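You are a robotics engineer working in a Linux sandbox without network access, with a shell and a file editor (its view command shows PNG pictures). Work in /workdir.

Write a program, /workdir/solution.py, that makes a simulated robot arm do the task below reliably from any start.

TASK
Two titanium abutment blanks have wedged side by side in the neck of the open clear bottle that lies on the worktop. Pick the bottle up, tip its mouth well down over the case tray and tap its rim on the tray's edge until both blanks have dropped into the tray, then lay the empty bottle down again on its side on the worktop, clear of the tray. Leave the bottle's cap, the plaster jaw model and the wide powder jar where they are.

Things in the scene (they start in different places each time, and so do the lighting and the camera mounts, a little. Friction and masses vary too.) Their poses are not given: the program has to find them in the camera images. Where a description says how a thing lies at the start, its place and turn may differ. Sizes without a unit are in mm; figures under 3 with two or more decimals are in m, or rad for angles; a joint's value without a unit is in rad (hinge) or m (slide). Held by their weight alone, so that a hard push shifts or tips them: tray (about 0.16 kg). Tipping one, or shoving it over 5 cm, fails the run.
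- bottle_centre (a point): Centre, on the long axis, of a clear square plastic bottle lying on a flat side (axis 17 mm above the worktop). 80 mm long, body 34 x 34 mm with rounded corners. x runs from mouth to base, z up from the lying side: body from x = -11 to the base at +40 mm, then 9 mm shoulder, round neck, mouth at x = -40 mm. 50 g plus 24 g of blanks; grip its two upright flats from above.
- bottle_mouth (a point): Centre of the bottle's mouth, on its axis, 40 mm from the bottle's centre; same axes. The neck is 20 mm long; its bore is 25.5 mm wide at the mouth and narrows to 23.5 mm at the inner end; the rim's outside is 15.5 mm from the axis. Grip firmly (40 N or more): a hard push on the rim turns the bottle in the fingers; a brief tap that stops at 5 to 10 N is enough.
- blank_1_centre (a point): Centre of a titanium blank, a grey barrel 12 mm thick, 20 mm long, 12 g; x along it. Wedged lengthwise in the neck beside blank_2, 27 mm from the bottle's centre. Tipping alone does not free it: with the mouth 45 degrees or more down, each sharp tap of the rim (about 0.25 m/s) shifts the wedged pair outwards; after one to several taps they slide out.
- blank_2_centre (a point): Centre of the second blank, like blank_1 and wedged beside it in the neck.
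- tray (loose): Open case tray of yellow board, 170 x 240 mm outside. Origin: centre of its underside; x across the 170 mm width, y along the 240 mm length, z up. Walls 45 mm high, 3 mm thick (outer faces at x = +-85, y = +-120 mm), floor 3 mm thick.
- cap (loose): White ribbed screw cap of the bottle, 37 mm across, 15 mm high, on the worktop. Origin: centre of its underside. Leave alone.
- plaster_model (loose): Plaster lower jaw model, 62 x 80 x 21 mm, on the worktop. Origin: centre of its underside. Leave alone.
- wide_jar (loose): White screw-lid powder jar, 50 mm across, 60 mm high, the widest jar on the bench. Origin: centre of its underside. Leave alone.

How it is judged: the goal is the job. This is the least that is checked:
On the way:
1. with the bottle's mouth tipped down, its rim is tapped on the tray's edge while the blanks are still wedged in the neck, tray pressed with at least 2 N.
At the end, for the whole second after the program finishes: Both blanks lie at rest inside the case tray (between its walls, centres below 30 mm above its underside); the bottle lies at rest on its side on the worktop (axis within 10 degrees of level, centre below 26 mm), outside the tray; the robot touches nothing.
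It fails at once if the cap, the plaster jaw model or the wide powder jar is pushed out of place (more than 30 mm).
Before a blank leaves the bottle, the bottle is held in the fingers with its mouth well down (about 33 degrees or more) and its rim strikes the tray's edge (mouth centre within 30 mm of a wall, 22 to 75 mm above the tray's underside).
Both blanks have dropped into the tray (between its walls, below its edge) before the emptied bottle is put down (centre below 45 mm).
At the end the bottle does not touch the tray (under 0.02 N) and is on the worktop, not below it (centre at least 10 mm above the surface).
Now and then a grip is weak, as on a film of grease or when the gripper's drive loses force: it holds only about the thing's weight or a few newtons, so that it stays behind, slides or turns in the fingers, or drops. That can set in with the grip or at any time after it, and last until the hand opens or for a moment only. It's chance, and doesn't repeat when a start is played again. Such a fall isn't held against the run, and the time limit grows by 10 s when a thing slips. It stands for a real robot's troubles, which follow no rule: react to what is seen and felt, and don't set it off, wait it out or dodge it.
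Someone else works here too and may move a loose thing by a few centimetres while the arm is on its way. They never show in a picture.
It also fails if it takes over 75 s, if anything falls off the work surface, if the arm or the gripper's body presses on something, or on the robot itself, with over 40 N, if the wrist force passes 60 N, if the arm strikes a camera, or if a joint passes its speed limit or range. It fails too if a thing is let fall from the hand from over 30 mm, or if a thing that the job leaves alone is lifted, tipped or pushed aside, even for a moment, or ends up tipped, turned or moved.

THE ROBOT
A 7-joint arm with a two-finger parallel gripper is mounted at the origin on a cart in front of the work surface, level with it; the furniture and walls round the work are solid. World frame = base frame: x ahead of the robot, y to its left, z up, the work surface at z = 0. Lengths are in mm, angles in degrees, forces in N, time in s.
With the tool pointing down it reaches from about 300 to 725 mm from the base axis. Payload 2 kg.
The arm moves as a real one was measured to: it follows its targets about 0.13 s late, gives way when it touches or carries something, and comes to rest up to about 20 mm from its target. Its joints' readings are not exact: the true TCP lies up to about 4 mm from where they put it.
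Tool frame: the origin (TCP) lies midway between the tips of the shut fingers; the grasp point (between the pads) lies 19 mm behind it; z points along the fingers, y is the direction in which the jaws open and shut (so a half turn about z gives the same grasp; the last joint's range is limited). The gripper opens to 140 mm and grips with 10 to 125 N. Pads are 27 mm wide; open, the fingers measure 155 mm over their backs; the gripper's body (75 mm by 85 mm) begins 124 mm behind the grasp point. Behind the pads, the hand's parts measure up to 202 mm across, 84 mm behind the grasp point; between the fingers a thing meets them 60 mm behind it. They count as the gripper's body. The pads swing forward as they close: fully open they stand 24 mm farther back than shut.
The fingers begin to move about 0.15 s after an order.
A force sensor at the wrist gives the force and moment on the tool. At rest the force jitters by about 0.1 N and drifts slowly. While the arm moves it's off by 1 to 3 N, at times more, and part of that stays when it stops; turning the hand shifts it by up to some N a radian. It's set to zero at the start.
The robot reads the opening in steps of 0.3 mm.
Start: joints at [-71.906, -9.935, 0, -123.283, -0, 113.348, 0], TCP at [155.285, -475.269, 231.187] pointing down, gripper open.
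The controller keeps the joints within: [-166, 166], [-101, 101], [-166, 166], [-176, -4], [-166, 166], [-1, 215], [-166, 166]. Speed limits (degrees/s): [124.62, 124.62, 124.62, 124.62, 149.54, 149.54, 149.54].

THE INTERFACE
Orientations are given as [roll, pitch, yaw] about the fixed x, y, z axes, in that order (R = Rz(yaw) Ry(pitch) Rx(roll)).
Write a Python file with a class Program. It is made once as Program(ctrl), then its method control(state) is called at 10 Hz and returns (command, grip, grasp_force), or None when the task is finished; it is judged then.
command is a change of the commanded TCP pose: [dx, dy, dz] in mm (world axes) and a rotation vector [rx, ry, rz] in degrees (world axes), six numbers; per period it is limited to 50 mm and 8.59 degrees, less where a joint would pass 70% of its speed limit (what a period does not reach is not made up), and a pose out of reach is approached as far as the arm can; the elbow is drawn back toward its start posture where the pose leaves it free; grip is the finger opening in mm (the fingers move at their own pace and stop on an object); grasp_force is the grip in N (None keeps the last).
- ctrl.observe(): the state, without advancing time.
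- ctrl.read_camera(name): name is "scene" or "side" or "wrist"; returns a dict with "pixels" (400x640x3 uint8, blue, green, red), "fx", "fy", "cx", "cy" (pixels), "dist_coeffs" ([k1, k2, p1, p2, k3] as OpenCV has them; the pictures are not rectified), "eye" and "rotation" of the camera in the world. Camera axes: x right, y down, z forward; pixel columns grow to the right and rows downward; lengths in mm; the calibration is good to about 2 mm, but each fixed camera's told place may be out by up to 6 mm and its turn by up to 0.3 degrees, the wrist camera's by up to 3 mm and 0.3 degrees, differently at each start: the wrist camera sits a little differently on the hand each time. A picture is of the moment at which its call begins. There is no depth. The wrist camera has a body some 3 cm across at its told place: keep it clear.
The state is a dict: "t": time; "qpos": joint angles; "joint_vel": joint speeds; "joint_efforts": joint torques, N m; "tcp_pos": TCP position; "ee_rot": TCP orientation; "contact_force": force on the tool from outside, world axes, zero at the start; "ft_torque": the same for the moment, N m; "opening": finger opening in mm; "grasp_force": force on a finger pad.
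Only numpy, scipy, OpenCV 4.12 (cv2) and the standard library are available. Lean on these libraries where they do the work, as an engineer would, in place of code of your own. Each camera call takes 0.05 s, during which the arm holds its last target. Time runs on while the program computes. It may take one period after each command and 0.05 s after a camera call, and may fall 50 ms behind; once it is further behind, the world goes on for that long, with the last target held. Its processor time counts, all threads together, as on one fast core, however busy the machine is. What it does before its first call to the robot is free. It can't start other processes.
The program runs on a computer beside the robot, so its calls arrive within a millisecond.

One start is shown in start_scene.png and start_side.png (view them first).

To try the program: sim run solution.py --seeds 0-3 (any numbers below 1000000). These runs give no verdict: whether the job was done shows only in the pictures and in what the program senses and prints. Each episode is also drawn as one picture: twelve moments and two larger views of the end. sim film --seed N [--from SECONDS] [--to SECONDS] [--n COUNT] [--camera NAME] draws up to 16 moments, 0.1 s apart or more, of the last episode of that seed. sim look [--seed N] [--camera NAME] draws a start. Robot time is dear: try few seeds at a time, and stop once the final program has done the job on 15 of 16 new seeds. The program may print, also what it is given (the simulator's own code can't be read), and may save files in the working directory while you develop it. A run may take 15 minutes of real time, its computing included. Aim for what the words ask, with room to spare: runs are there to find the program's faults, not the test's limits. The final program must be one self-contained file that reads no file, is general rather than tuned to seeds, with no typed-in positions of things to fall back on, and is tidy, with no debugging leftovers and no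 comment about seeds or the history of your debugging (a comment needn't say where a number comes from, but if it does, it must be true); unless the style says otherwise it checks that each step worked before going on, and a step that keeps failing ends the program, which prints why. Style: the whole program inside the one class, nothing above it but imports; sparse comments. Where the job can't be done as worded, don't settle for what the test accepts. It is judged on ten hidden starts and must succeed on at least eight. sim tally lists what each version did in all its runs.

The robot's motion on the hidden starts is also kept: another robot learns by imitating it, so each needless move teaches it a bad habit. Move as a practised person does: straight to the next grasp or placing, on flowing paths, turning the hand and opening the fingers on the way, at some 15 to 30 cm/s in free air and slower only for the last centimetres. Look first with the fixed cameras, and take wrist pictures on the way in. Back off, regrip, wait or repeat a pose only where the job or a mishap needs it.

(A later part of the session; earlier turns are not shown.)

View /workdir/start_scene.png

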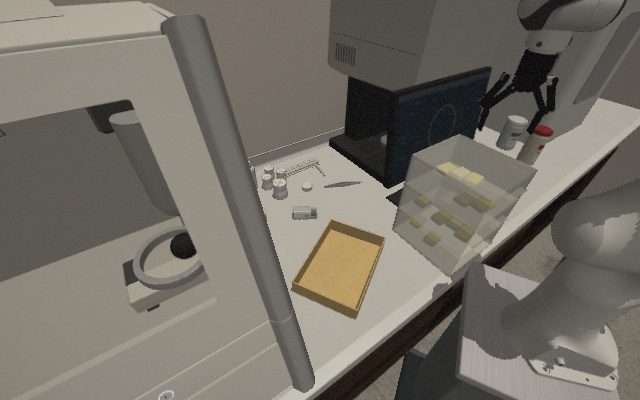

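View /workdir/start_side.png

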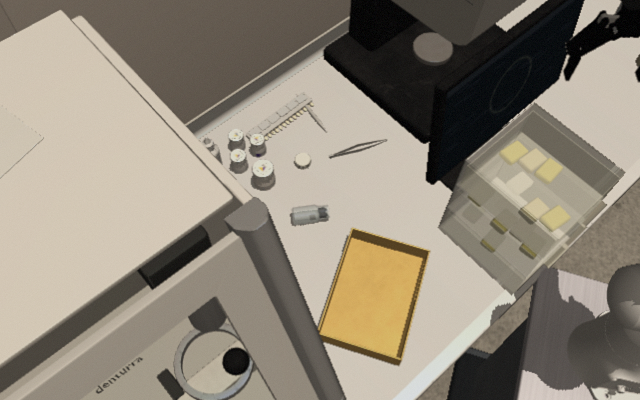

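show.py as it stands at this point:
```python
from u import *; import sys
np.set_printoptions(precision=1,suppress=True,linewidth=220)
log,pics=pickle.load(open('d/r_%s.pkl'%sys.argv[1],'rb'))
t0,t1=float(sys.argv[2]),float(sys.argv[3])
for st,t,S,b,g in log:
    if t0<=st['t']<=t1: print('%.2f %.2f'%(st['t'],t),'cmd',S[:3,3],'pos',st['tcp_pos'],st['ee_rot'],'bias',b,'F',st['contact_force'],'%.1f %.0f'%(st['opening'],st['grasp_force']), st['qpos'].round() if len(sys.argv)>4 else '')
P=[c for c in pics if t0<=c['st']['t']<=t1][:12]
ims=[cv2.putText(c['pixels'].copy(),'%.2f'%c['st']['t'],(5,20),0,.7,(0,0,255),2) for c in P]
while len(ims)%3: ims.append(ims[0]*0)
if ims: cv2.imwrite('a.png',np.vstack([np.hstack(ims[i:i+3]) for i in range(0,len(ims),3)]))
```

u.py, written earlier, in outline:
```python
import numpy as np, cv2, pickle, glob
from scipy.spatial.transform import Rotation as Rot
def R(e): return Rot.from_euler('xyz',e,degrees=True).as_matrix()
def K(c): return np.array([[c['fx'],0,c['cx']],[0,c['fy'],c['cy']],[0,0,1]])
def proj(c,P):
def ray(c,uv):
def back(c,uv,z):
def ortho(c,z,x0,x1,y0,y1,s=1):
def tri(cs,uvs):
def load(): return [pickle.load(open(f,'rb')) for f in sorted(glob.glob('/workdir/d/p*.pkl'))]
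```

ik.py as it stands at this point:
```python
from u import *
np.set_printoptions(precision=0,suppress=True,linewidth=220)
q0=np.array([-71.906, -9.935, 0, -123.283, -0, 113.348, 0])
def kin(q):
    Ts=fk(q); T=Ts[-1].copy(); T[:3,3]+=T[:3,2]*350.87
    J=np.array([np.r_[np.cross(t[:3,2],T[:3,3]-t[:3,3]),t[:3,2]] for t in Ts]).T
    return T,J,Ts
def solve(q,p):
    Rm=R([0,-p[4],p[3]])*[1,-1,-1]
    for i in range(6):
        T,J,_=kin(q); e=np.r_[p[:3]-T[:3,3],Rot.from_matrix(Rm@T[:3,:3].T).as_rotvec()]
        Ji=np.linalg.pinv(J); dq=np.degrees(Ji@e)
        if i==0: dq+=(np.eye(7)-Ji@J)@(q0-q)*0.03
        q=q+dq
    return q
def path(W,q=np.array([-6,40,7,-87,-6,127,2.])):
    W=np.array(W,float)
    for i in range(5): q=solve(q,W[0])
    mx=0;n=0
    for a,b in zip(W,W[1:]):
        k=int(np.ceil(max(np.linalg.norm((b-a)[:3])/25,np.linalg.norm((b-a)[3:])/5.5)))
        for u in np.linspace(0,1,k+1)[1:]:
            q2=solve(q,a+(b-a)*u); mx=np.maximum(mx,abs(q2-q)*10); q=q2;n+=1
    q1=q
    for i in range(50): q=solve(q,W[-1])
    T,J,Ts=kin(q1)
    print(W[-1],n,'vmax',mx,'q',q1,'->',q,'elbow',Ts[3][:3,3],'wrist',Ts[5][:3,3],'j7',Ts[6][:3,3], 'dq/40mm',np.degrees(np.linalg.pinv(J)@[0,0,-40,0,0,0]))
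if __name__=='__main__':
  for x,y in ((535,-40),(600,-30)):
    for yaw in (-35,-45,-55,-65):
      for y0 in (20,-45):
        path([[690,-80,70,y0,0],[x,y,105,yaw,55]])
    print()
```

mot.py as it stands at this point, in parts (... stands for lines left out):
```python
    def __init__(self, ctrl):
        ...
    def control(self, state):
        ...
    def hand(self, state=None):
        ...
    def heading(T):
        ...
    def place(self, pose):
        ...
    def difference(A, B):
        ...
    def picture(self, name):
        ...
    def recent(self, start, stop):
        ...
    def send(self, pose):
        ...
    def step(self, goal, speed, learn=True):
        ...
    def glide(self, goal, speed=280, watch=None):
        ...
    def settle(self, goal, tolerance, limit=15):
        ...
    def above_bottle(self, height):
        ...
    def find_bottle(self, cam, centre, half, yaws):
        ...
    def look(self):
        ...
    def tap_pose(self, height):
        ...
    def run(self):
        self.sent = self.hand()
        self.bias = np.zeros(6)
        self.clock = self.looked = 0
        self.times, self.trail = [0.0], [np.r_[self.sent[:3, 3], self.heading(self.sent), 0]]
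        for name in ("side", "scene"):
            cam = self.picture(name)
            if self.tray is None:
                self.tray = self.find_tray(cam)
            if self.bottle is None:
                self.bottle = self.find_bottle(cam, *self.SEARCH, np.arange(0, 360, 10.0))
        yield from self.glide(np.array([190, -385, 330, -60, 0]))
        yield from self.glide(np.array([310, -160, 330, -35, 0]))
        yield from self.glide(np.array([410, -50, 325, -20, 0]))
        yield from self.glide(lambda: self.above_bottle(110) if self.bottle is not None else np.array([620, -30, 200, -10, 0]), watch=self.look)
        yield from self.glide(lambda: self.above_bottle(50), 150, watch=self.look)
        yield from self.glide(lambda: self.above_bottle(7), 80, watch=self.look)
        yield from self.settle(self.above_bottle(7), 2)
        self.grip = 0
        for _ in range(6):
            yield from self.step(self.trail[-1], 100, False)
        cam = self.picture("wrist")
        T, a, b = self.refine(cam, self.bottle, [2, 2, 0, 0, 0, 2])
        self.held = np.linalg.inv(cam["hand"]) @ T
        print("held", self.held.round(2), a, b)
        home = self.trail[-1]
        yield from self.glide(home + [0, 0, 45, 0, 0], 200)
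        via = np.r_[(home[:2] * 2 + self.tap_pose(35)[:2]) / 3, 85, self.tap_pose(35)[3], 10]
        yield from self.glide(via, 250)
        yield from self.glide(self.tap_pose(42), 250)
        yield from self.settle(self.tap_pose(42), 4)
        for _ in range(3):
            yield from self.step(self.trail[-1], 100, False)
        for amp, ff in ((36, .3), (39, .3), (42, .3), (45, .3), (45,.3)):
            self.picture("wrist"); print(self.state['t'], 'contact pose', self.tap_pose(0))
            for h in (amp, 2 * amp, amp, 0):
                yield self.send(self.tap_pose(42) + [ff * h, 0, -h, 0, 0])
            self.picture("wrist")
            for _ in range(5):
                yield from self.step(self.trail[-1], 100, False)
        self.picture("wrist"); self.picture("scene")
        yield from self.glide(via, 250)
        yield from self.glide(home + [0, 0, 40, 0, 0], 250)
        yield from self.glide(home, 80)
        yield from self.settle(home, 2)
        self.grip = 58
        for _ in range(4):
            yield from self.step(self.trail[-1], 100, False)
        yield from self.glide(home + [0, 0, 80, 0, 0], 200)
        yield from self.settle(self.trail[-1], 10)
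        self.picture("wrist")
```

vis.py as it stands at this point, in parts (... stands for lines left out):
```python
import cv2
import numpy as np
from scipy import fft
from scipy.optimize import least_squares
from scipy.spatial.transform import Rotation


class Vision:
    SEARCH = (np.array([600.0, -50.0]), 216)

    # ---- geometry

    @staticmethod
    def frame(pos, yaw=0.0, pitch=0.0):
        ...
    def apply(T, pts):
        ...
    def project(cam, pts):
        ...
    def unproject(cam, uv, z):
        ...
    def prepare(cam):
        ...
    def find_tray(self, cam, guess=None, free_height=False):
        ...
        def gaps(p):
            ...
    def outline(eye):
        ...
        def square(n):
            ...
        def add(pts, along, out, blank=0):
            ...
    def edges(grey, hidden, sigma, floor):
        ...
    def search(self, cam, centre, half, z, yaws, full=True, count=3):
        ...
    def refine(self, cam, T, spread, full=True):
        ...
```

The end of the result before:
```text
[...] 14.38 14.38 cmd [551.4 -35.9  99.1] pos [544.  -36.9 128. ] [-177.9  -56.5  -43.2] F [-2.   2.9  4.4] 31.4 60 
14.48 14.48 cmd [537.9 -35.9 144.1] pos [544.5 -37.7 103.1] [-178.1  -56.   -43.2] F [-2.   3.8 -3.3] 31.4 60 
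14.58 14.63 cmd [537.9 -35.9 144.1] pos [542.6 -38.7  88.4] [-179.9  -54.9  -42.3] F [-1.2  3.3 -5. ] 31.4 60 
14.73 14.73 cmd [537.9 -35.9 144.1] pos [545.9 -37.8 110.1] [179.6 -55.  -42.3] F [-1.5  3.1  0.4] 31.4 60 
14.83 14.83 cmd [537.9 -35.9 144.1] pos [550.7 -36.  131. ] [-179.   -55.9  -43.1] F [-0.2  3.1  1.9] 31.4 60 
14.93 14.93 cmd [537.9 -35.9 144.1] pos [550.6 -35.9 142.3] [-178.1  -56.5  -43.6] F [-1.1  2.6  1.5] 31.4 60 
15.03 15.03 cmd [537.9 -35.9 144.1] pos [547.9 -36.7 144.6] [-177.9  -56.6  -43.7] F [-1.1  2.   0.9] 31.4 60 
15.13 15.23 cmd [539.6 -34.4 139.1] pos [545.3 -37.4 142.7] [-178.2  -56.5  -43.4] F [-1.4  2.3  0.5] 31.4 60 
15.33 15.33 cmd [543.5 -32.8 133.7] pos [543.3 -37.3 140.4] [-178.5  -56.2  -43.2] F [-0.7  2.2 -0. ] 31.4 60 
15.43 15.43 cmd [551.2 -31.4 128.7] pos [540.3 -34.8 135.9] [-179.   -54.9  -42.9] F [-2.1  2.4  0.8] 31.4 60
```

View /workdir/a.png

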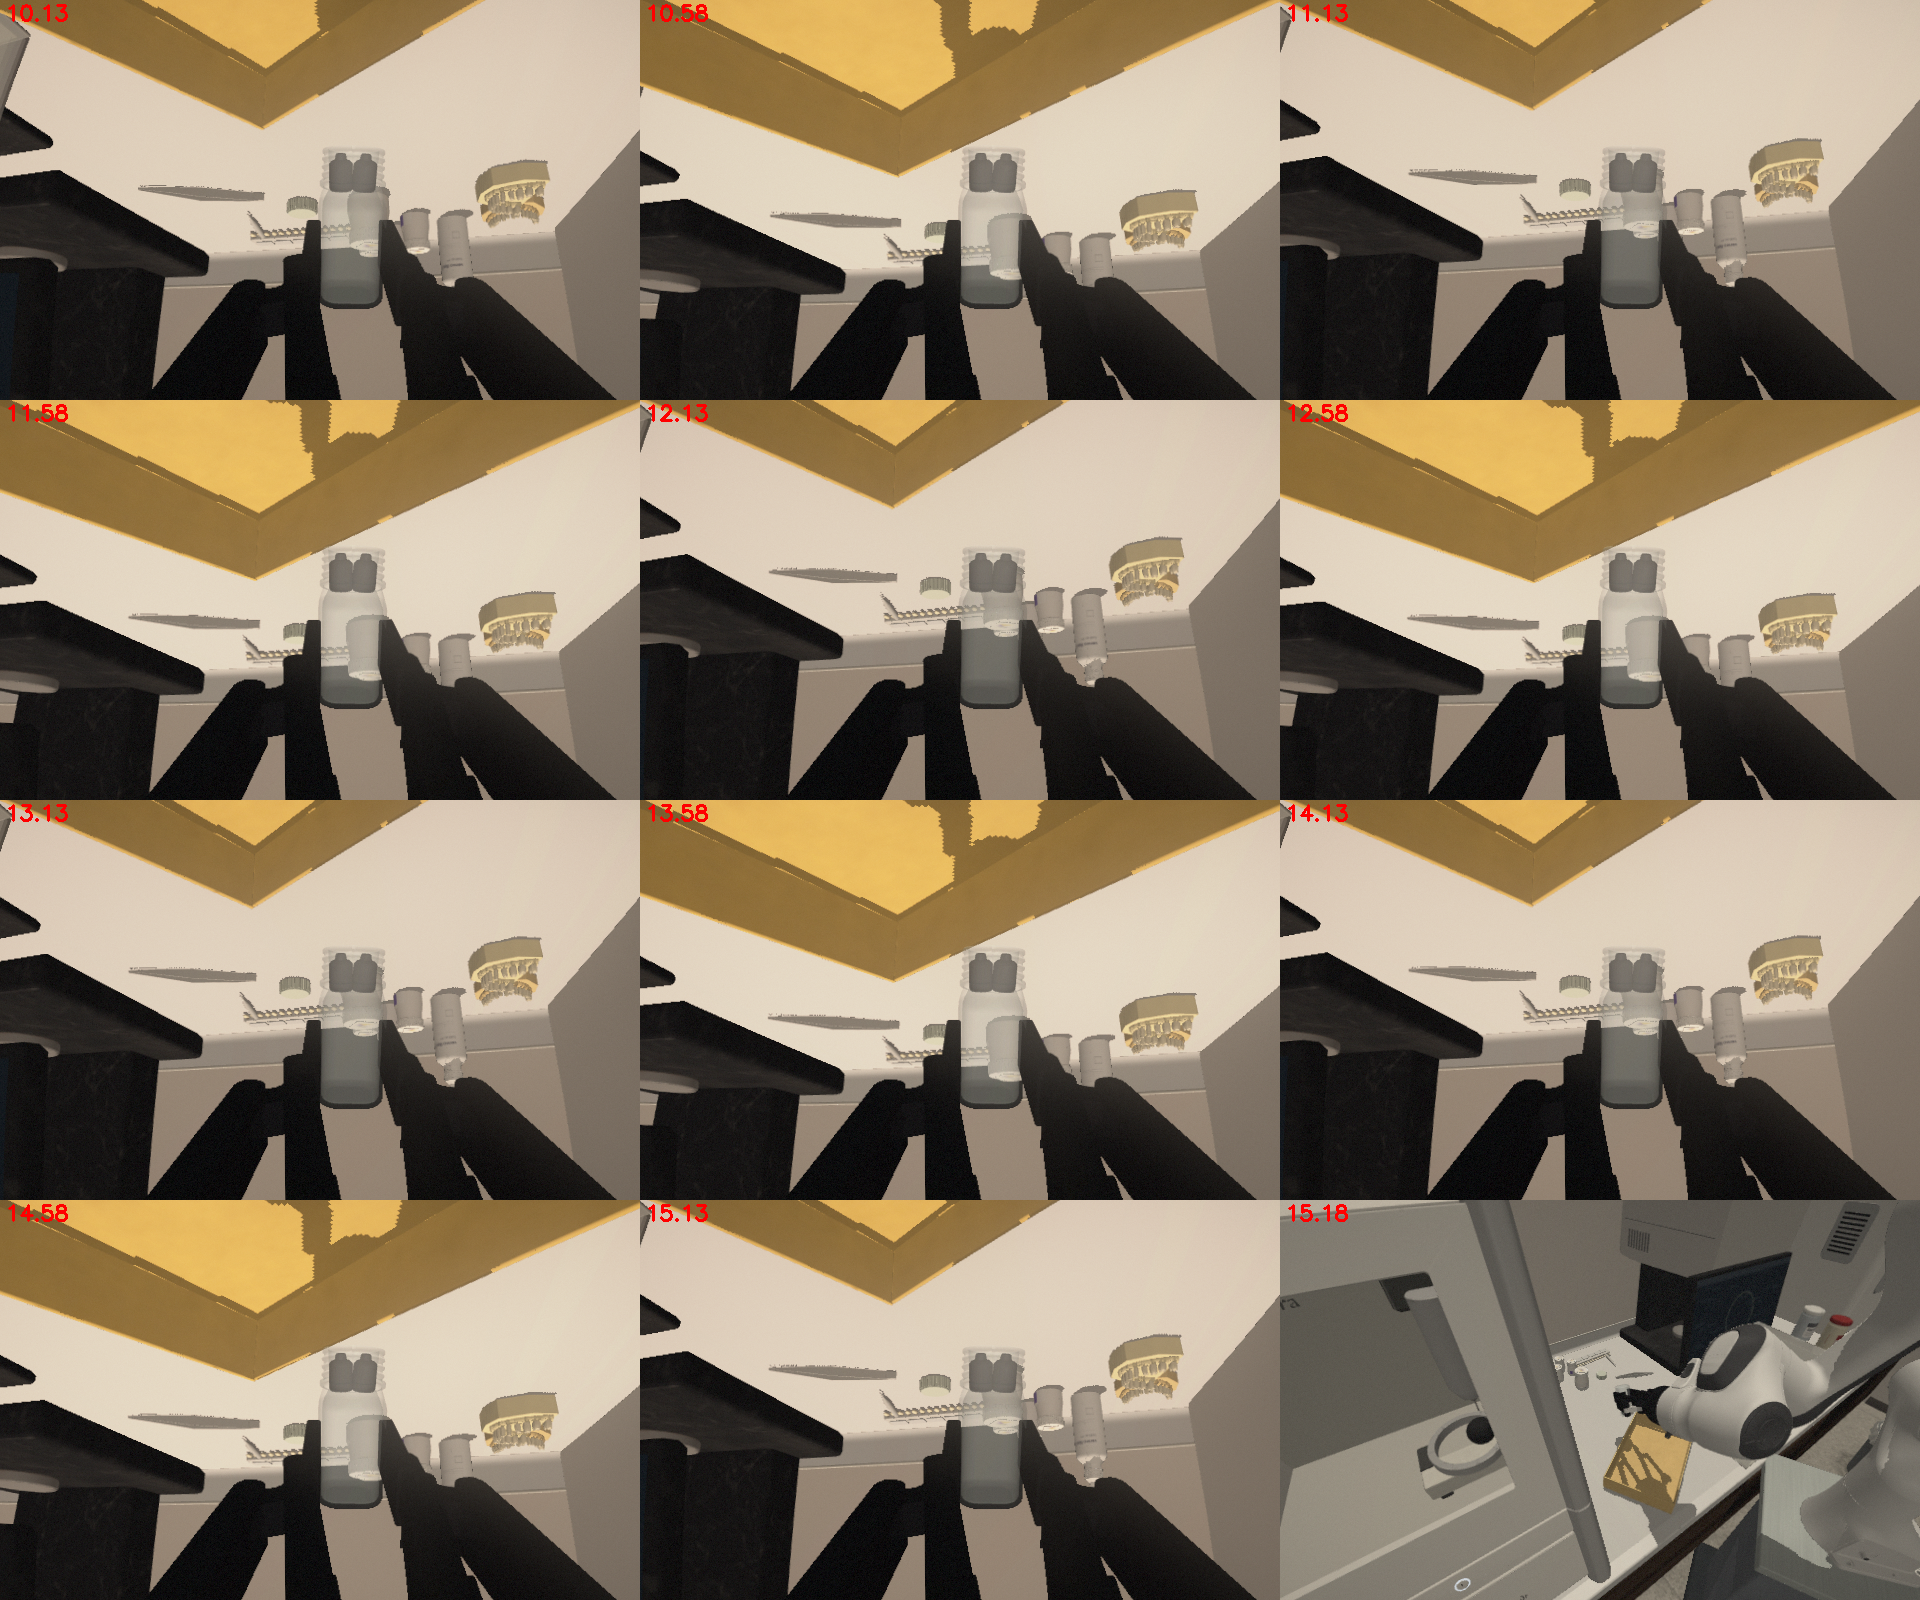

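```bash
cd /workdir; cp d/r_4391.pkl d/tap1.pkl; python3 - <<'E'
s=open('mot.py').read()
s=s.replace("((36, .3), (39, .3), (42, .3), (45, .3), (45,.3))","((31, .25), (33, .25), (35, .25), (35, .25), (37,.25))")
s=s.replace("(amp, 2 * amp, amp, 0)","(amp, 2 * amp, 2 * amp, amp, 5)")
open('mot.py','w').write(s)
E
(sed 's/^class Vision/class Program/' vis.py; cat mot.py wrap.py) > dev.py; sim run dev.py --seeds 1 | grep -v bottle;  python3 show.py 4391 9.5 15.5 | sed 's/bias.*F/F/'
```

View /workdir/a.png

```text
seed 1: ran (21.92 s, 0.17 s of it while the program computed)
  peaks (forces smoothed over 0.04 s; joint_speed as a share of its limit): {'wrist_N': 7.9, 'joint_speed': 0.54}
  printed:
    tray [432.30506667  13.39445156  -1.92307049   2.50476051]
    tray [433.03267418  14.42896661  -1.81004617   2.45859641]
    tray [433.20157476  15.52790217  -1.75538754   2.49761897]
    tray [433.28148155  16.69664095  -2.22398185   2.45674077]
    held [[ 1.000e+00 -1.000e-02  0.000e+00 -1.137e+01]
     [ 1.000e-02  1.000e+00 -0.000e+00 -1.670e+00]
     [-0.000e+00  0.000e+00  1.000e+00  9.840e+00]
     [ 0.000e+00  0.000e+00  0.000e+00  1.000e+00]] 0.24457228831969105 0.7284858944999517
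    10.0667 contact pose [536.79712591 -34.77487497  88.097948   -42.          55.        ]
    11.1667 contact pose [536.79712591 -34.77487497  88.097948   -42.          55.        ]
    12.2667 contact pose [536.79712591 -34.77487497  88.097948   -42.          55.        ]
    13.3667 contact pose [536.79712591 -34.77487497  88.097948   -42.          55.        ]
    14.4667 contact pose [536.79712591 -34.77487497  88.097948   -42.          55.        ]
    tag 4391
seed 1 drawn, picture: /workdir/pics/film_18_1.png
1 run
9.57 9.57 cmd [535.6 -34.9 143.7] pos [535.3 -31.1 123.7] [180.  -51.5 -42.3] F [-1.4  3.4  0.4] 31.4 60 
9.67 9.67 cmd [537.1 -35.5 144.6] pos [533.7 -32.5 126.1] [179.9 -52.5 -42.3] F [-1.   2.7 -0. ] 31.4 60 
9.77 9.77 cmd [537.1 -35.5 144.6] pos [534.6 -34.1 128.4] [180.  -53.2 -42.3] F [-0.8  2.9  1.1] 31.4 60 
9.87 9.87 cmd [537.1 -35.5 144.6] pos [535.8 -35.5 130.1] [-180.   -53.6  -42.3] F [-0.6  2.6  0.2] 31.4 60 
9.97 9.97 cmd [537.1 -35.5 144.6] pos [536.2 -36.  130.6] [-180.   -53.8  -42.3] F [-1.2  2.7 -0.2] 31.4 60 
10.07 10.12 cmd [544.8 -35.5 113.6] pos [536.3 -36.  130.8] [-180.   -53.8  -42.3] F [-0.9  2.8 -0. ] 31.4 60 
10.22 10.22 cmd [552.6 -35.5  82.6] pos [537.6 -35.8 131.5] [-179.6  -54.2  -42.4] F [-0.5  2.1  2.3] 31.4 60 
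10.32 10.32 cmd [552.6 -35.5  82.6] pos [540.8 -36.  126.9] [-178.3  -55.2  -43. ] F [0.4 1.8 3.1] 31.4 60 
10.42 10.42 cmd [544.8 -35.5 113.6] pos [540.1 -37.8 108.5] [-178.   -55.4  -43.2] F [-2.   2.3 -0.5] 31.4 60 
10.52 10.52 cmd [538.3 -35.5 139.6] pos [537.2 -39.5  88.9] [-179.4  -54.7  -42.6] F [-2.6  2.1 -1.9] 31.4 61 
10.62 10.67 cmd [537.1 -35.5 144.6] pos [541.2 -39.3  91.3] [-179.6  -54.8  -42.6] F [ 0.2  2.8 -2.7] 31.4 60 
10.77 10.77 cmd [537.1 -35.5 144.6] pos [546.1 -38.3 114.7] [-179.5  -55.3  -42.9] F [-1.6  3.9  0. ] 31.4 60 
10.87 10.87 cmd [537.1 -35.5 144.6] pos [548.7 -37.4 131.2] [-178.6  -55.9  -43.3] F [-2.   3.1  1.9] 31.4 60 
10.97 10.97 cmd [537.1 -35.5 144.6] pos [547.9 -37.4 140. ] [-177.9  -56.3  -43.7] F [-0.9  3.1  2.4] 31.4 60 
11.07 11.07 cmd [537.1 -35.5 144.6] pos [545.5 -38.  141.8] [-177.8  -56.3  -43.7] F [-1.8  2.9  1.1] 31.4 60 
11.17 11.22 cmd [545.3 -35.5 111.6] pos [543.4 -38.6 140.2] [-178.1  -56.2  -43.5] F [-1.2  2.5  0.4] 31.4 60 
11.32 11.32 cmd [553.6 -35.5  78.6] pos [541.7 -39.1 138.2] [-178.4  -56.1  -43.3] F [-1.1  4.1  2. ] 31.4 60 
11.42 11.42 cmd [553.6 -35.5  78.6] pos [541.4 -38.4 129.4] [-178.1  -56.2  -43.2] F [-0.1  3.1  1.5] 31.4 60 
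11.52 11.52 cmd [545.3 -35.5 111.6] pos [540.5 -37.6 108.1] [-177.9  -55.9  -43.3] F [-1.2  1.5 -0.5] 31.4 60 
11.62 11.62 cmd [538.3 -35.5 139.6] pos [538.3 -38.5  87.4] [-179.3  -55.   -42.5] F [-4.   3.9 12.1] 31.4 62 
11.72 11.77 cmd [537.1 -35.5 144.6] pos [543.1 -38.8  90.7] [-179.6  -55.2  -42.6] F [-0.3  1.8 -1.9] 31.4 60 
11.87 11.87 cmd [537.1 -35.5 144.6] pos [547.2 -38.1 114.4] [-179.6  -55.4  -42.8] F [-1.5  3.2  1.8] 31.4 60 
11.97 11.97 cmd [537.1 -35.5 144.6] pos [549.4 -36.9 131.2] [-178.6  -56.   -43.3] F [0.5 1.6 1.7] 31.4 60 
12.07 12.07 cmd [537.1 -35.5 144.6] pos [548.2 -36.8 140.4] [-177.9  -56.3  -43.7] F [-0.7  3.2  1. ] 31.4 60 
12.17 12.17 cmd [537.1 -35.5 144.6] pos [545.5 -37.5 142.2] [-177.8  -56.4  -43.7] F [-1.2  3.2  0.3] 31.4 60 
12.27 12.32 cmd [545.8 -35.5 109.6] pos [543.3 -38.1 140.6] [-178.1  -56.3  -43.5] F [-1.2  3.1  0.1] 31.4 60 
12.42 12.42 cmd [554.6 -35.5  74.6] pos [541.6 -38.5 138.4] [-178.4  -56.2  -43.2] F [-1.5  2.4  2.7] 31.4 60 
12.52 12.52 cmd [554.6 -35.5  74.6] pos [541.5 -37.7 128.9] [-178.1  -56.2  -43.2] F [-2.   3.   5.1] 31.4 60 
12.62 12.62 cmd [545.8 -35.5 109.6] pos [540.9 -37.  106.5] [-177.8  -55.9  -43.3] F [-0.8  2.8  0.8] 31.4 60 
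12.72 12.72 cmd [538.3 -35.5 139.6] pos [540.6 -38.8  87.1] [-179.3  -55.5  -42.5] F [-1.   2.1  4.2] 31.4 60 
12.82 12.87 cmd [537.1 -35.5 144.6] pos [545.4 -38.8  90.2] [-179.6  -55.5  -42.7] F [ 0.1  2.8 -1.7] 31.4 60 
12.97 12.97 cmd [537.1 -35.5 144.6] pos [548.6 -37.6 114.5] [-179.6  -55.6  -42.8] F [-0.2  3.4  2.1] 31.4 60 
13.07 13.07 cmd [537.1 -35.5 144.6] pos [550.3 -36.2 132. ] [-178.6  -56.1  -43.3] F [-0.6  3.1  2.1] 31.4 60 
13.17 13.17 cmd [537.1 -35.5 144.6] pos [548.7 -36.1 141.4] [-177.8  -56.4  -43.7] F [-1.1  3.5  2.5] 31.4 60 
13.27 13.27 cmd [537.1 -35.5 144.6] pos [545.7 -36.9 143.3] [-177.7  -56.5  -43.8] F [-0.7  3.4  1. ] 31.4 60 
13.37 13.42 cmd [545.8 -35.5 109.6] pos [543.5 -37.5 141.7] [-178.   -56.4  -43.5] F [-1.1  3.   0.9] 31.4 60 
13.52 13.52 cmd [554.6 -35.5  74.6] pos [541.7 -38.1 139.4] [-178.4  -56.3  -43.2] F [-1.2  2.7  2. ] 31.4 60 
13.62 13.62 cmd [554.6 -35.5  74.6] pos [541.7 -37.2 129.9] [-178.   -56.3  -43.2] F [-1.7  2.2  3.1] 31.4 60 
13.72 13.72 cmd [545.8 -35.5 109.6] pos [541.1 -36.5 107.3] [-177.7  -56.1  -43.3] F [-2.   2.2 -0.6] 31.4 60 
13.82 13.82 cmd [538.3 -35.5 139.6] pos [540.4 -38.1  87.1] [-179.2  -55.5  -42.5] F [0.6 1.9 4.2] 31.4 60 
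13.92 13.97 cmd [537.1 -35.5 144.6] pos [545.1 -38.3  90.1] [-179.6  -55.5  -42.6] F [-0.6  2.7 -1.7] 31.4 60 
14.07 14.07 cmd [537.1 -35.5 144.6] pos [548.5 -37.1 114.5] [-179.6  -55.6  -42.8] F [-0.5  1.9  1.2] 31.4 60 
14.17 14.17 cmd [537.1 -35.5 144.6] pos [550.2 -35.7 132. ] [-178.6  -56.1  -43.3] F [0.3 3.  4.4] 31.4 60 
14.27 14.27 cmd [537.1 -35.5 144.6] pos [548.7 -35.6 141.6] [-177.8  -56.5  -43.6] F [-1.2  2.4  2.1] 31.4 60 
14.37 14.37 cmd [537.1 -35.5 144.6] pos [545.8 -36.4 143.4] [-177.7  -56.5  -43.7] F [-1.6  2.7  1.3] 31.4 60 
14.47 14.52 cmd [546.3 -35.5 107.6] pos [543.4 -37.1 141.7] [-178.   -56.4  -43.4] F [-1.5  3.6  0.2] 31.4 60 
14.62 14.62 cmd [555.6 -35.5  70.6] pos [541.7 -37.5 139.5] [-178.4  -56.3  -43.2] F [-1.1  3.2  2.1] 31.4 60 
14.72 14.72 cmd [555.6 -35.5  70.6] pos [541.9 -36.6 129.3] [-177.9  -56.4  -43.2] F [-1.6  2.8  3.5] 31.4 60 
14.82 14.82 cmd [546.3 -35.5 107.6] pos [541.6 -36.2 105.6] [-177.6  -56.1  -43.3] F [-1.5  2.3 -0.1] 31.4 60 
14.92 14.92 cmd [538.3 -35.5 139.6] pos [542.8 -38.3  86.7] [-179.1  -55.9  -42.5] F [-1.   2.   4.5] 31.4 60 
15.02 15.07 cmd [537.1 -35.5 144.6] pos [546.9 -38.4  89.1] [-179.6  -55.8  -42.6] F [-0.6  2.  -1.9] 31.4 60 
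15.17 15.17 cmd [537.1 -35.5 144.6] pos [549.4 -36.6 113.8] [-179.6  -55.6  -42.7] F [-0.5  2.4  0.4] 31.4 60 
15.27 15.27 cmd [537.1 -35.5 144.6] pos [550.8 -35.  132. ] [-178.6  -56.1  -43.2] F [-1.   4.3  2. ] 31.4 60 
15.37 15.37 cmd [537.1 -35.5 144.6] pos [549.  -35.1 141.9] [-177.8  -56.5  -43.6] F [-0.5  2.   1.9] 31.4 60 
15.47 15.47 cmd [537.1 -35.5 144.6] pos [545.8 -35.9 143.9] [-177.7  -56.6  -43.7] F [-1.6  2.3  0.9] 31.4 60
```

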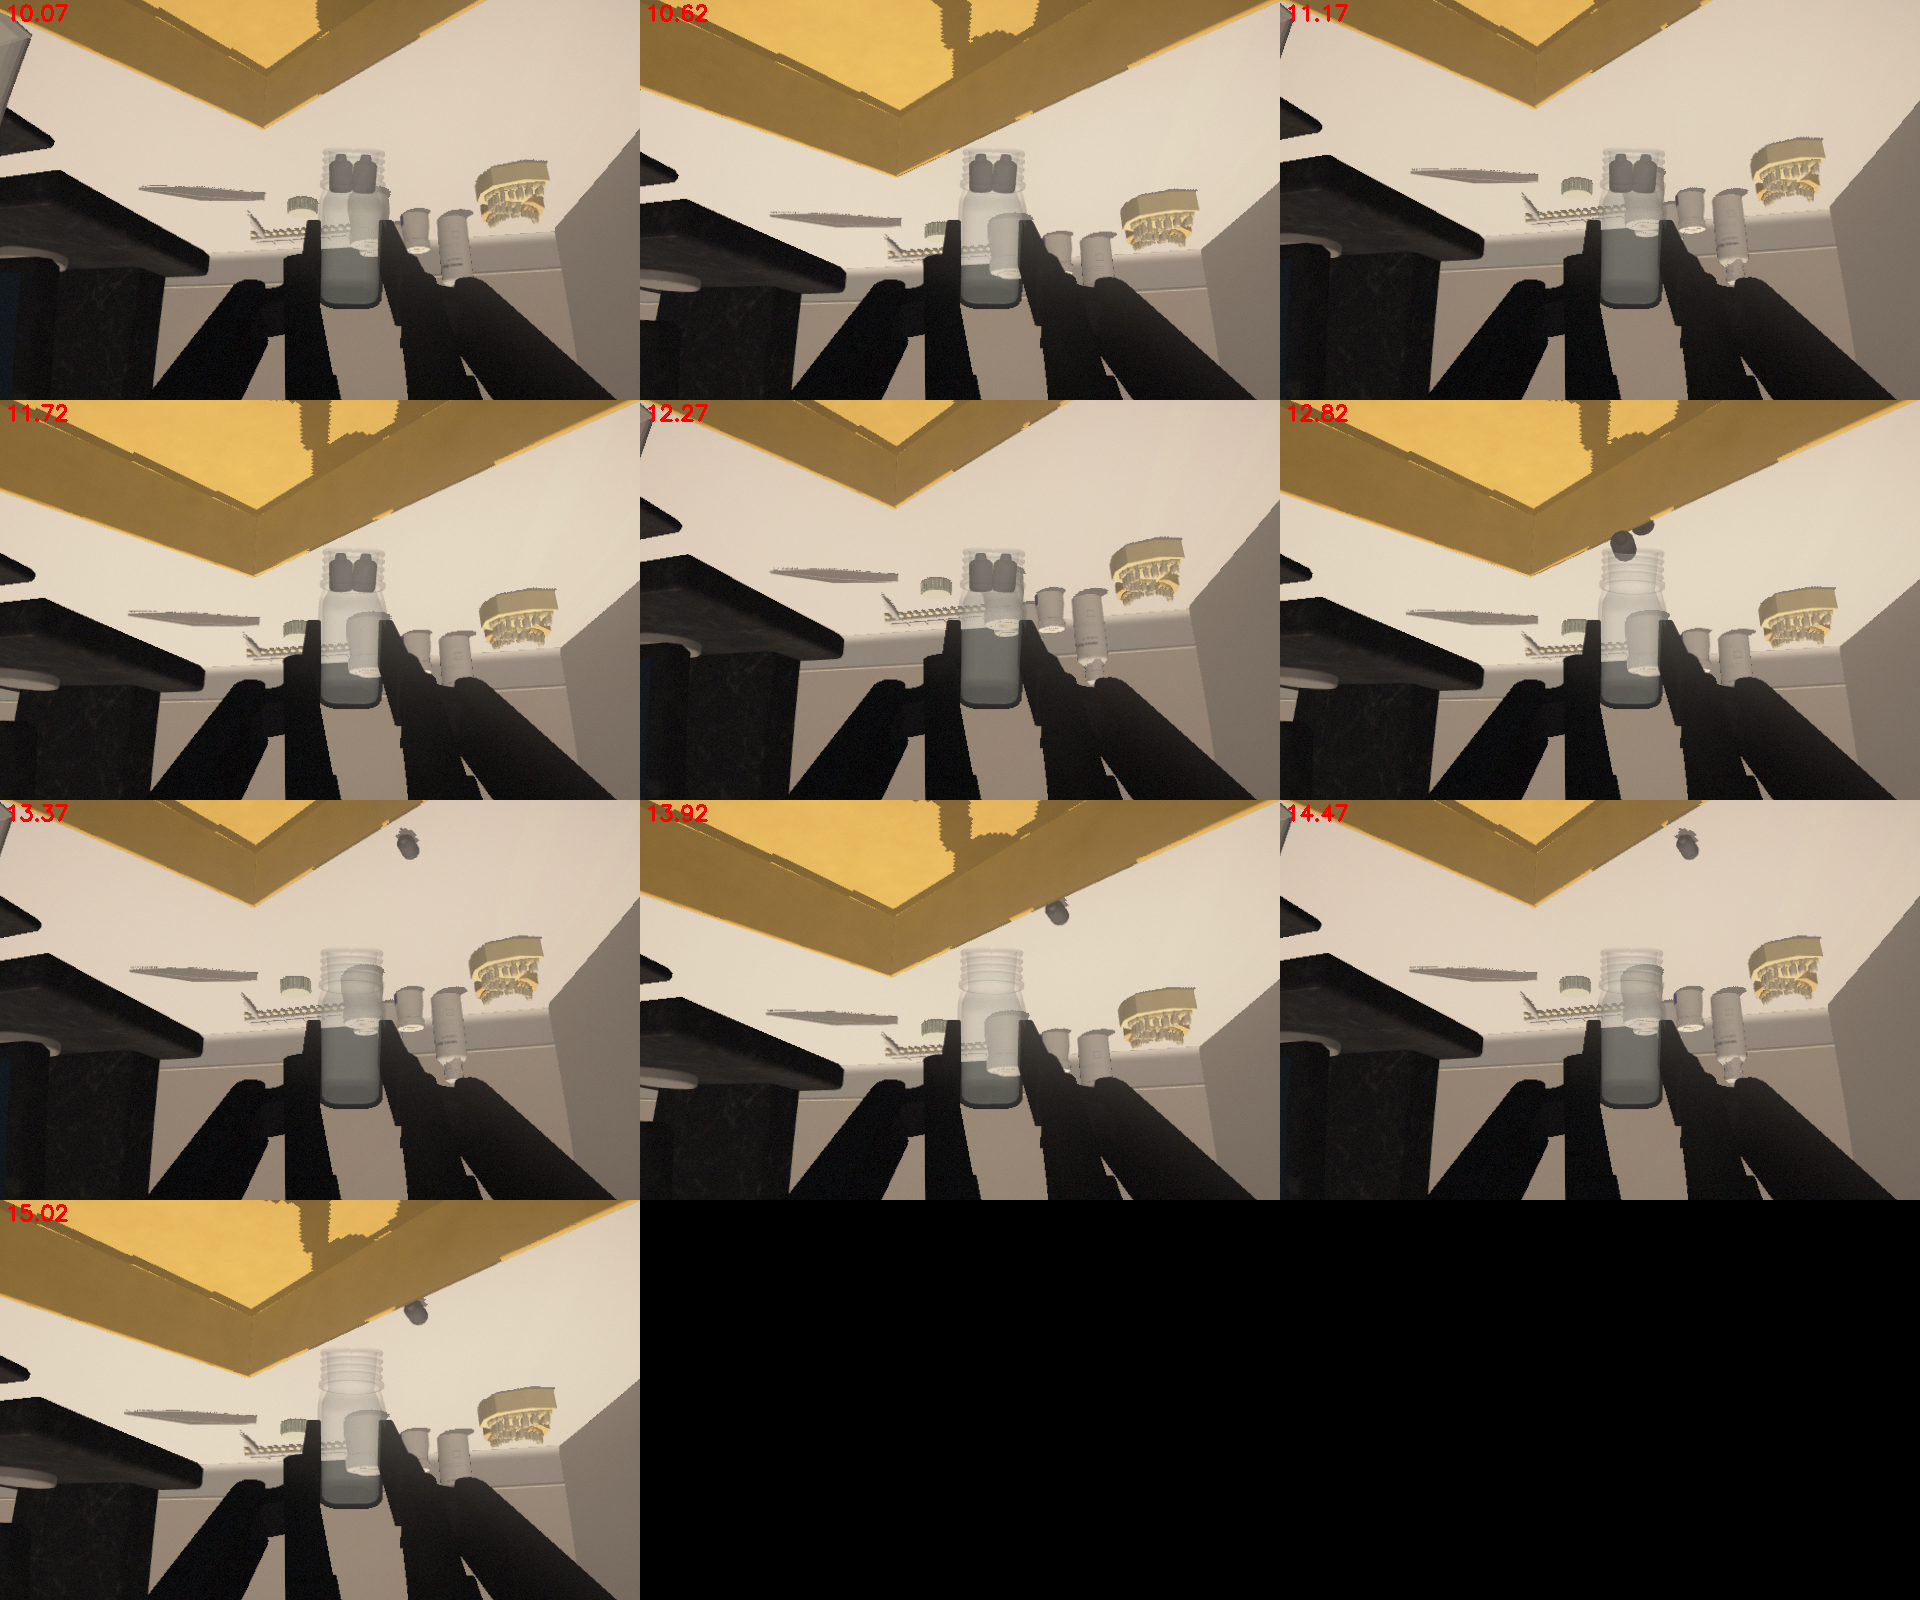

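```bash
cd /workdir; cp d/r_4391.pkl d/tap2.pkl; cat > id2.py <<'E'
from u import *
from ik import kin
from scipy.optimize import least_squares
np.set_printoptions(precision=1,suppress=True,linewidth=220)
T,J,_=kin(np.array([15,-5,1,-153,-97,136,142.])); G=np.linalg.pinv(J)[[1,3]][:,[0,2]]; G/=np.linalg.norm(G,axis=1)[:,None]
def sim(p,tc,u,z0,T,dt=.01):
    A=p[:4].reshape(2,2);B=p[4:8].reshape(2,2);F=p[8:12].reshape(2,2);off=p[12:14];d=p[14]
    ts=np.arange(tc[0],T,dt); kt=np.c_[tc,tc+.0999].ravel()
    U=np.array([np.interp(ts-d,kt,np.c_[np.r_[c[0],c[:-1]],c].ravel()) for c in u.T]).T-off
    z=np.array(z0,float);v=np.zeros(2);Z=[];V=[]
    for a in U:
        Z.append(z);V.append(v)
        v=v+dt*(A@(a-z-F@np.tanh(G@v/15))-B@v); z=z+dt*v
    return ts,np.array(Z),np.array(V)
if __name__=='__main__':
    S=[]
    for f,a,b in (('tap0',10.45,14.3),('tap1',10,14.3),('tap2',9.9,11.55)):
        log,_=pickle.load(open('d/%s.pkl'%f,'rb')); L=[l for l in log if a<l[0]['t']<b]
        S.append((np.array([l[1] for l in L]),np.array([l[2][[0,2],3] for l in L]),np.array([l[0]['t'] for l in L]),np.array([l[0]['tcp_pos'][[0,2]] for l in L])))
    def res(p):
        r=[]
        for tc,u,tm,z in S:
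            ts,Z,V=sim(p,tc,u,z[0],tm[-1]+.1); r+=[np.interp(tm,ts,Z[:,k])-z[:,k] for k in (0,1)]
        return np.concatenate(r)
    r=least_squares(res,np.r_[70,0,0,64,10,0,0,7,(G.T*4).ravel(),0,6,.02],x_scale='jac',max_nfev=40); print(r.x,r.fun.std(),abs(r.fun).max()); np.save('d/m.npy',r.x)
E
python3 id2.py
cat > id3.py <<'E'
from id2 import *
p=np.load('d/m.npy')
for dn,xs in (([35,70,70,35,5,0,0,0,0],[9,17,17,9,1,0,0,0,0]),
  ([35,70,70,35,8,8,8,8,8],[9,17,10,-10,-22,-22,-15,-5,0]),
  ([37,74,74,37,10,8,8,8,8],[10,20,12,-12,-25,-22,-15,-5,0]),
  ([37,74,76,39,12,10,10,10,10],[10,20,10,-15,-28,-22,-15,-5,0]),
  ([37,74,76,39,12,10,10,10,10],[12,24,8,-20,-30,-22,-15,-5,0]),
  ([38,76,80,42,12,10,10,10,10],[12,24,8,-20,-30,-22,-15,-5,0]),
  ):
    u=np.c_[np.r_[0,xs],-np.r_[0,dn]]+[.3,56.5]
    ts,Z,V=sim(p,np.arange(len(u))*.1-.1,u,[-.5,42.7],1.2); k=np.argmax(Z[:,1]<0)
    print(dn,xs,'\n  contact t %.2f'%ts[k],Z[k],V[k],'min',Z[:,1].min().round(1),'x',Z[10::10,0],'z',Z[10::10,1])
E
python3 id3.py
python3 -c "
from u import *; from vis import Vision
V=Vision(); log,pics=pickle.load(open('d/tap2.pkl','rb'))
P=[c for c in pics if c['name']=='wrist']; P=[c for c in P if 'held' in c['mem']]; held=P[0]['mem']['held']
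P=[c for c in pics if 'held' not in c['mem']][-1:]+[P[0],P[7]]
ims=[]
for c in P:
    V.prepare(c); T=c['hand']@held; p,n,b=V.outline((c['eye']-T[:3,3])@T[:3,:3]); uv=V.project(c,V.apply(T,p))
    M=np.array([[6.,0,-6*300],[0,6,-6*135]]); im=cv2.warpAffine(c['pixels'],M,(620,1100),flags=cv2.INTER_CUBIC)
    for q,bb in zip(uv*6+M[:,2],b): cv2.circle(im,tuple(np.int32(np.round(q))),2,(0,0,255) if bb else (0,255,0),-1)
    ims.append(im)
cv2.imwrite('a.png',np.hstack(ims))
"
```

View /workdir/a.png

```text
[289.6 -25.4 -50.8  87.6  76.6  -9.6 -51.9  18.3   8.7   0.4  -3.1  12.6  -0.3   6.8   0. ] 1.1834215960230945 3.3572709647580012
[35, 70, 70, 35, 5, 0, 0, 0, 0] [9, 17, 17, 9, 1, 0, 0, 0, 0] 
  contact t 0.39 [ 3.3 -0.9] [  -4.  -157.8] min -6.8 x [ 0.5  1.6  1.6  2.8  3.2  3.1  6.3  9.  10.7 10.9  8.9  5.9] z [44.1 45.1 36.9 16.6 -2.3 -5.5 10.7 34.2 50.  55.2 54.4 51.9]
[35, 70, 70, 35, 8, 8, 8, 8, 8] [9, 17, 10, -10, -22, -22, -15, -5, 0] 
  contact t 0.38 [ 1.4 -0.8] [ -33.9 -197.4] min -10.0 x [ 0.5  1.6  1.6  2.6  0.4 -4.6 -6.7 -7.4 -5.7 -2.2 -1.  -1. ] z [44.1 45.1 36.9 16.6 -4.2 -9.6  4.  21.8 35.8 41.8 42.9 42.5]
[37, 74, 74, 37, 10, 8, 8, 8, 8] [10, 20, 12, -12, -25, -22, -15, -5, 0] 
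  contact t 0.38 [ 2.8 -1.6] [ -33.7 -202.7] min -12.4 x [ 0.5  1.6  1.9  3.7  1.8 -4.6 -7.9 -8.5 -6.2 -2.1 -0.  -0.2] z [ 44.1  45.1  36.3  15.8  -5.2 -12.3  -1.3  17.   33.7  41.7  44.   43.5]
[37, 74, 76, 39, 12, 10, 10, 10, 10] [10, 20, 10, -15, -28, -22, -15, -5, 0] 
  contact t 0.37 [ 2.7 -0.2] [ -31.7 -224.6] min -15.1 x [  0.5   1.6   1.9   3.6   1.1  -6.6 -10.4 -10.3  -7.2  -2.6  -0.2  -0.5] z [ 44.1  45.1  36.3  15.7  -6.1 -15.1  -5.9  13.4  31.6  40.4  43.1  42.4]
[37, 74, 76, 39, 12, 10, 10, 10, 10] [12, 24, 8, -20, -30, -22, -15, -5, 0] 
  contact t 0.38 [ 3.2 -0.4] [ -57.5 -214.6] min -17.2 x [  0.5   1.6   2.5   5.2   1.8  -8.5 -13.2 -12.3  -8.3  -3.2  -0.   -0.5] z [ 44.1  45.1  36.3  17.3  -4.3 -16.4 -10.8  10.3  30.8  41.1  44.6  43.7]
[38, 76, 80, 42, 12, 10, 10, 10, 10] [12, 24, 8, -20, -30, -22, -15, -5, 0] 
  contact t 0.38 [ 3.2 -2.2] [ -57.9 -228.6] min -20.3 x [  0.5   1.6   2.5   5.2   1.7  -8.8 -13.5 -12.4  -8.3  -3.1   0.1  -0.4] z [ 44.1  45.1  36.   16.4  -6.3 -19.4 -13.4   8.9  30.6  41.4  45.   44. ]
```

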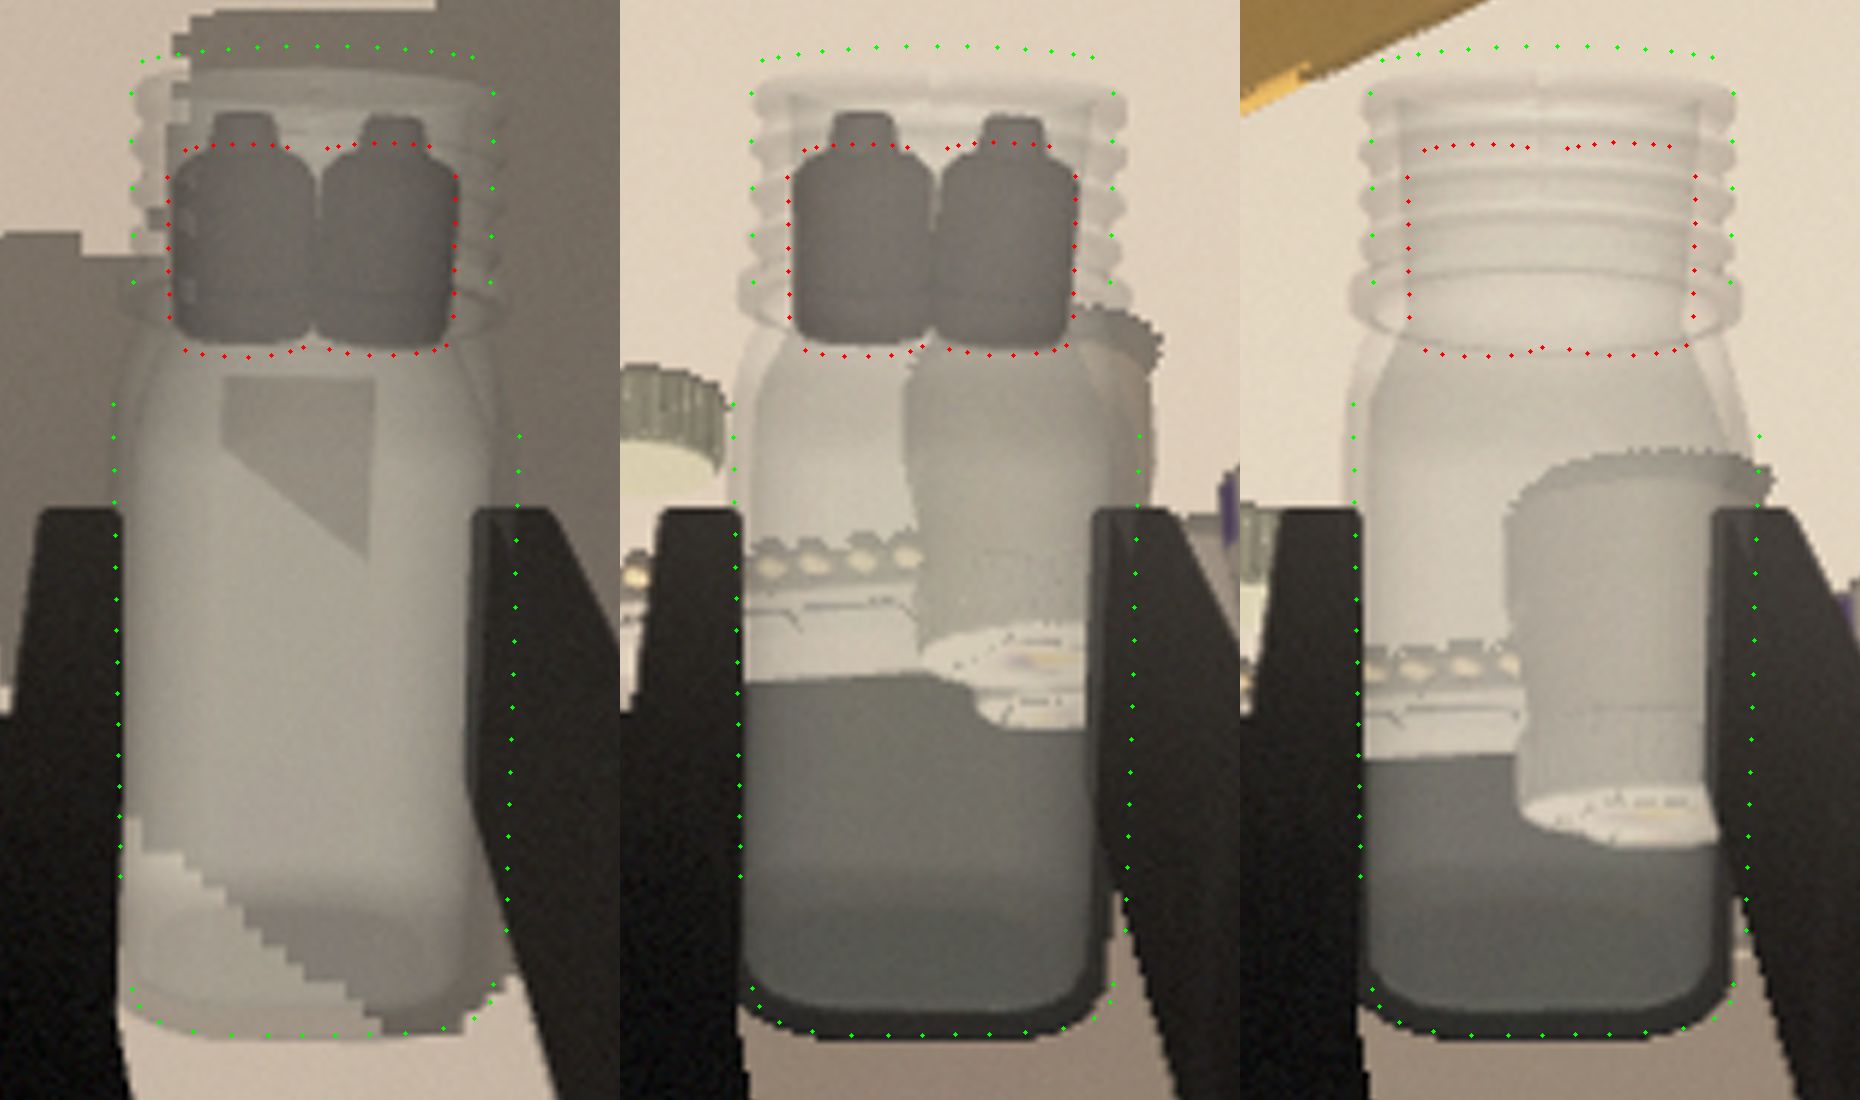

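```bash
cd /workdir; python3 -c "
from u import *; from vis import Vision
V=Vision()
Q=[pickle.load(open(f,'rb')) for f in sorted(glob.glob('d/q_*'))]
rows=[]
for k in (0,4,5):
    pics=Q[k][1]; r=[]
    for c in pics[:3]:
        V.prepare(c); im=cv2.applyColorMap(c['hsv'][...,1],cv2.COLORMAP_TURBO); im[c['black']>0]=0
        cv2.drawContours(im,cv2.findContours(c['yellow'],cv2.RETR_LIST,cv2.CHAIN_APPROX_NONE)[0],-1,(255,255,255)); r.append(im)
    rows.append(np.hstack(r))
cv2.imwrite('a.png',np.vstack(rows))
"
```

View /workdir/a.png

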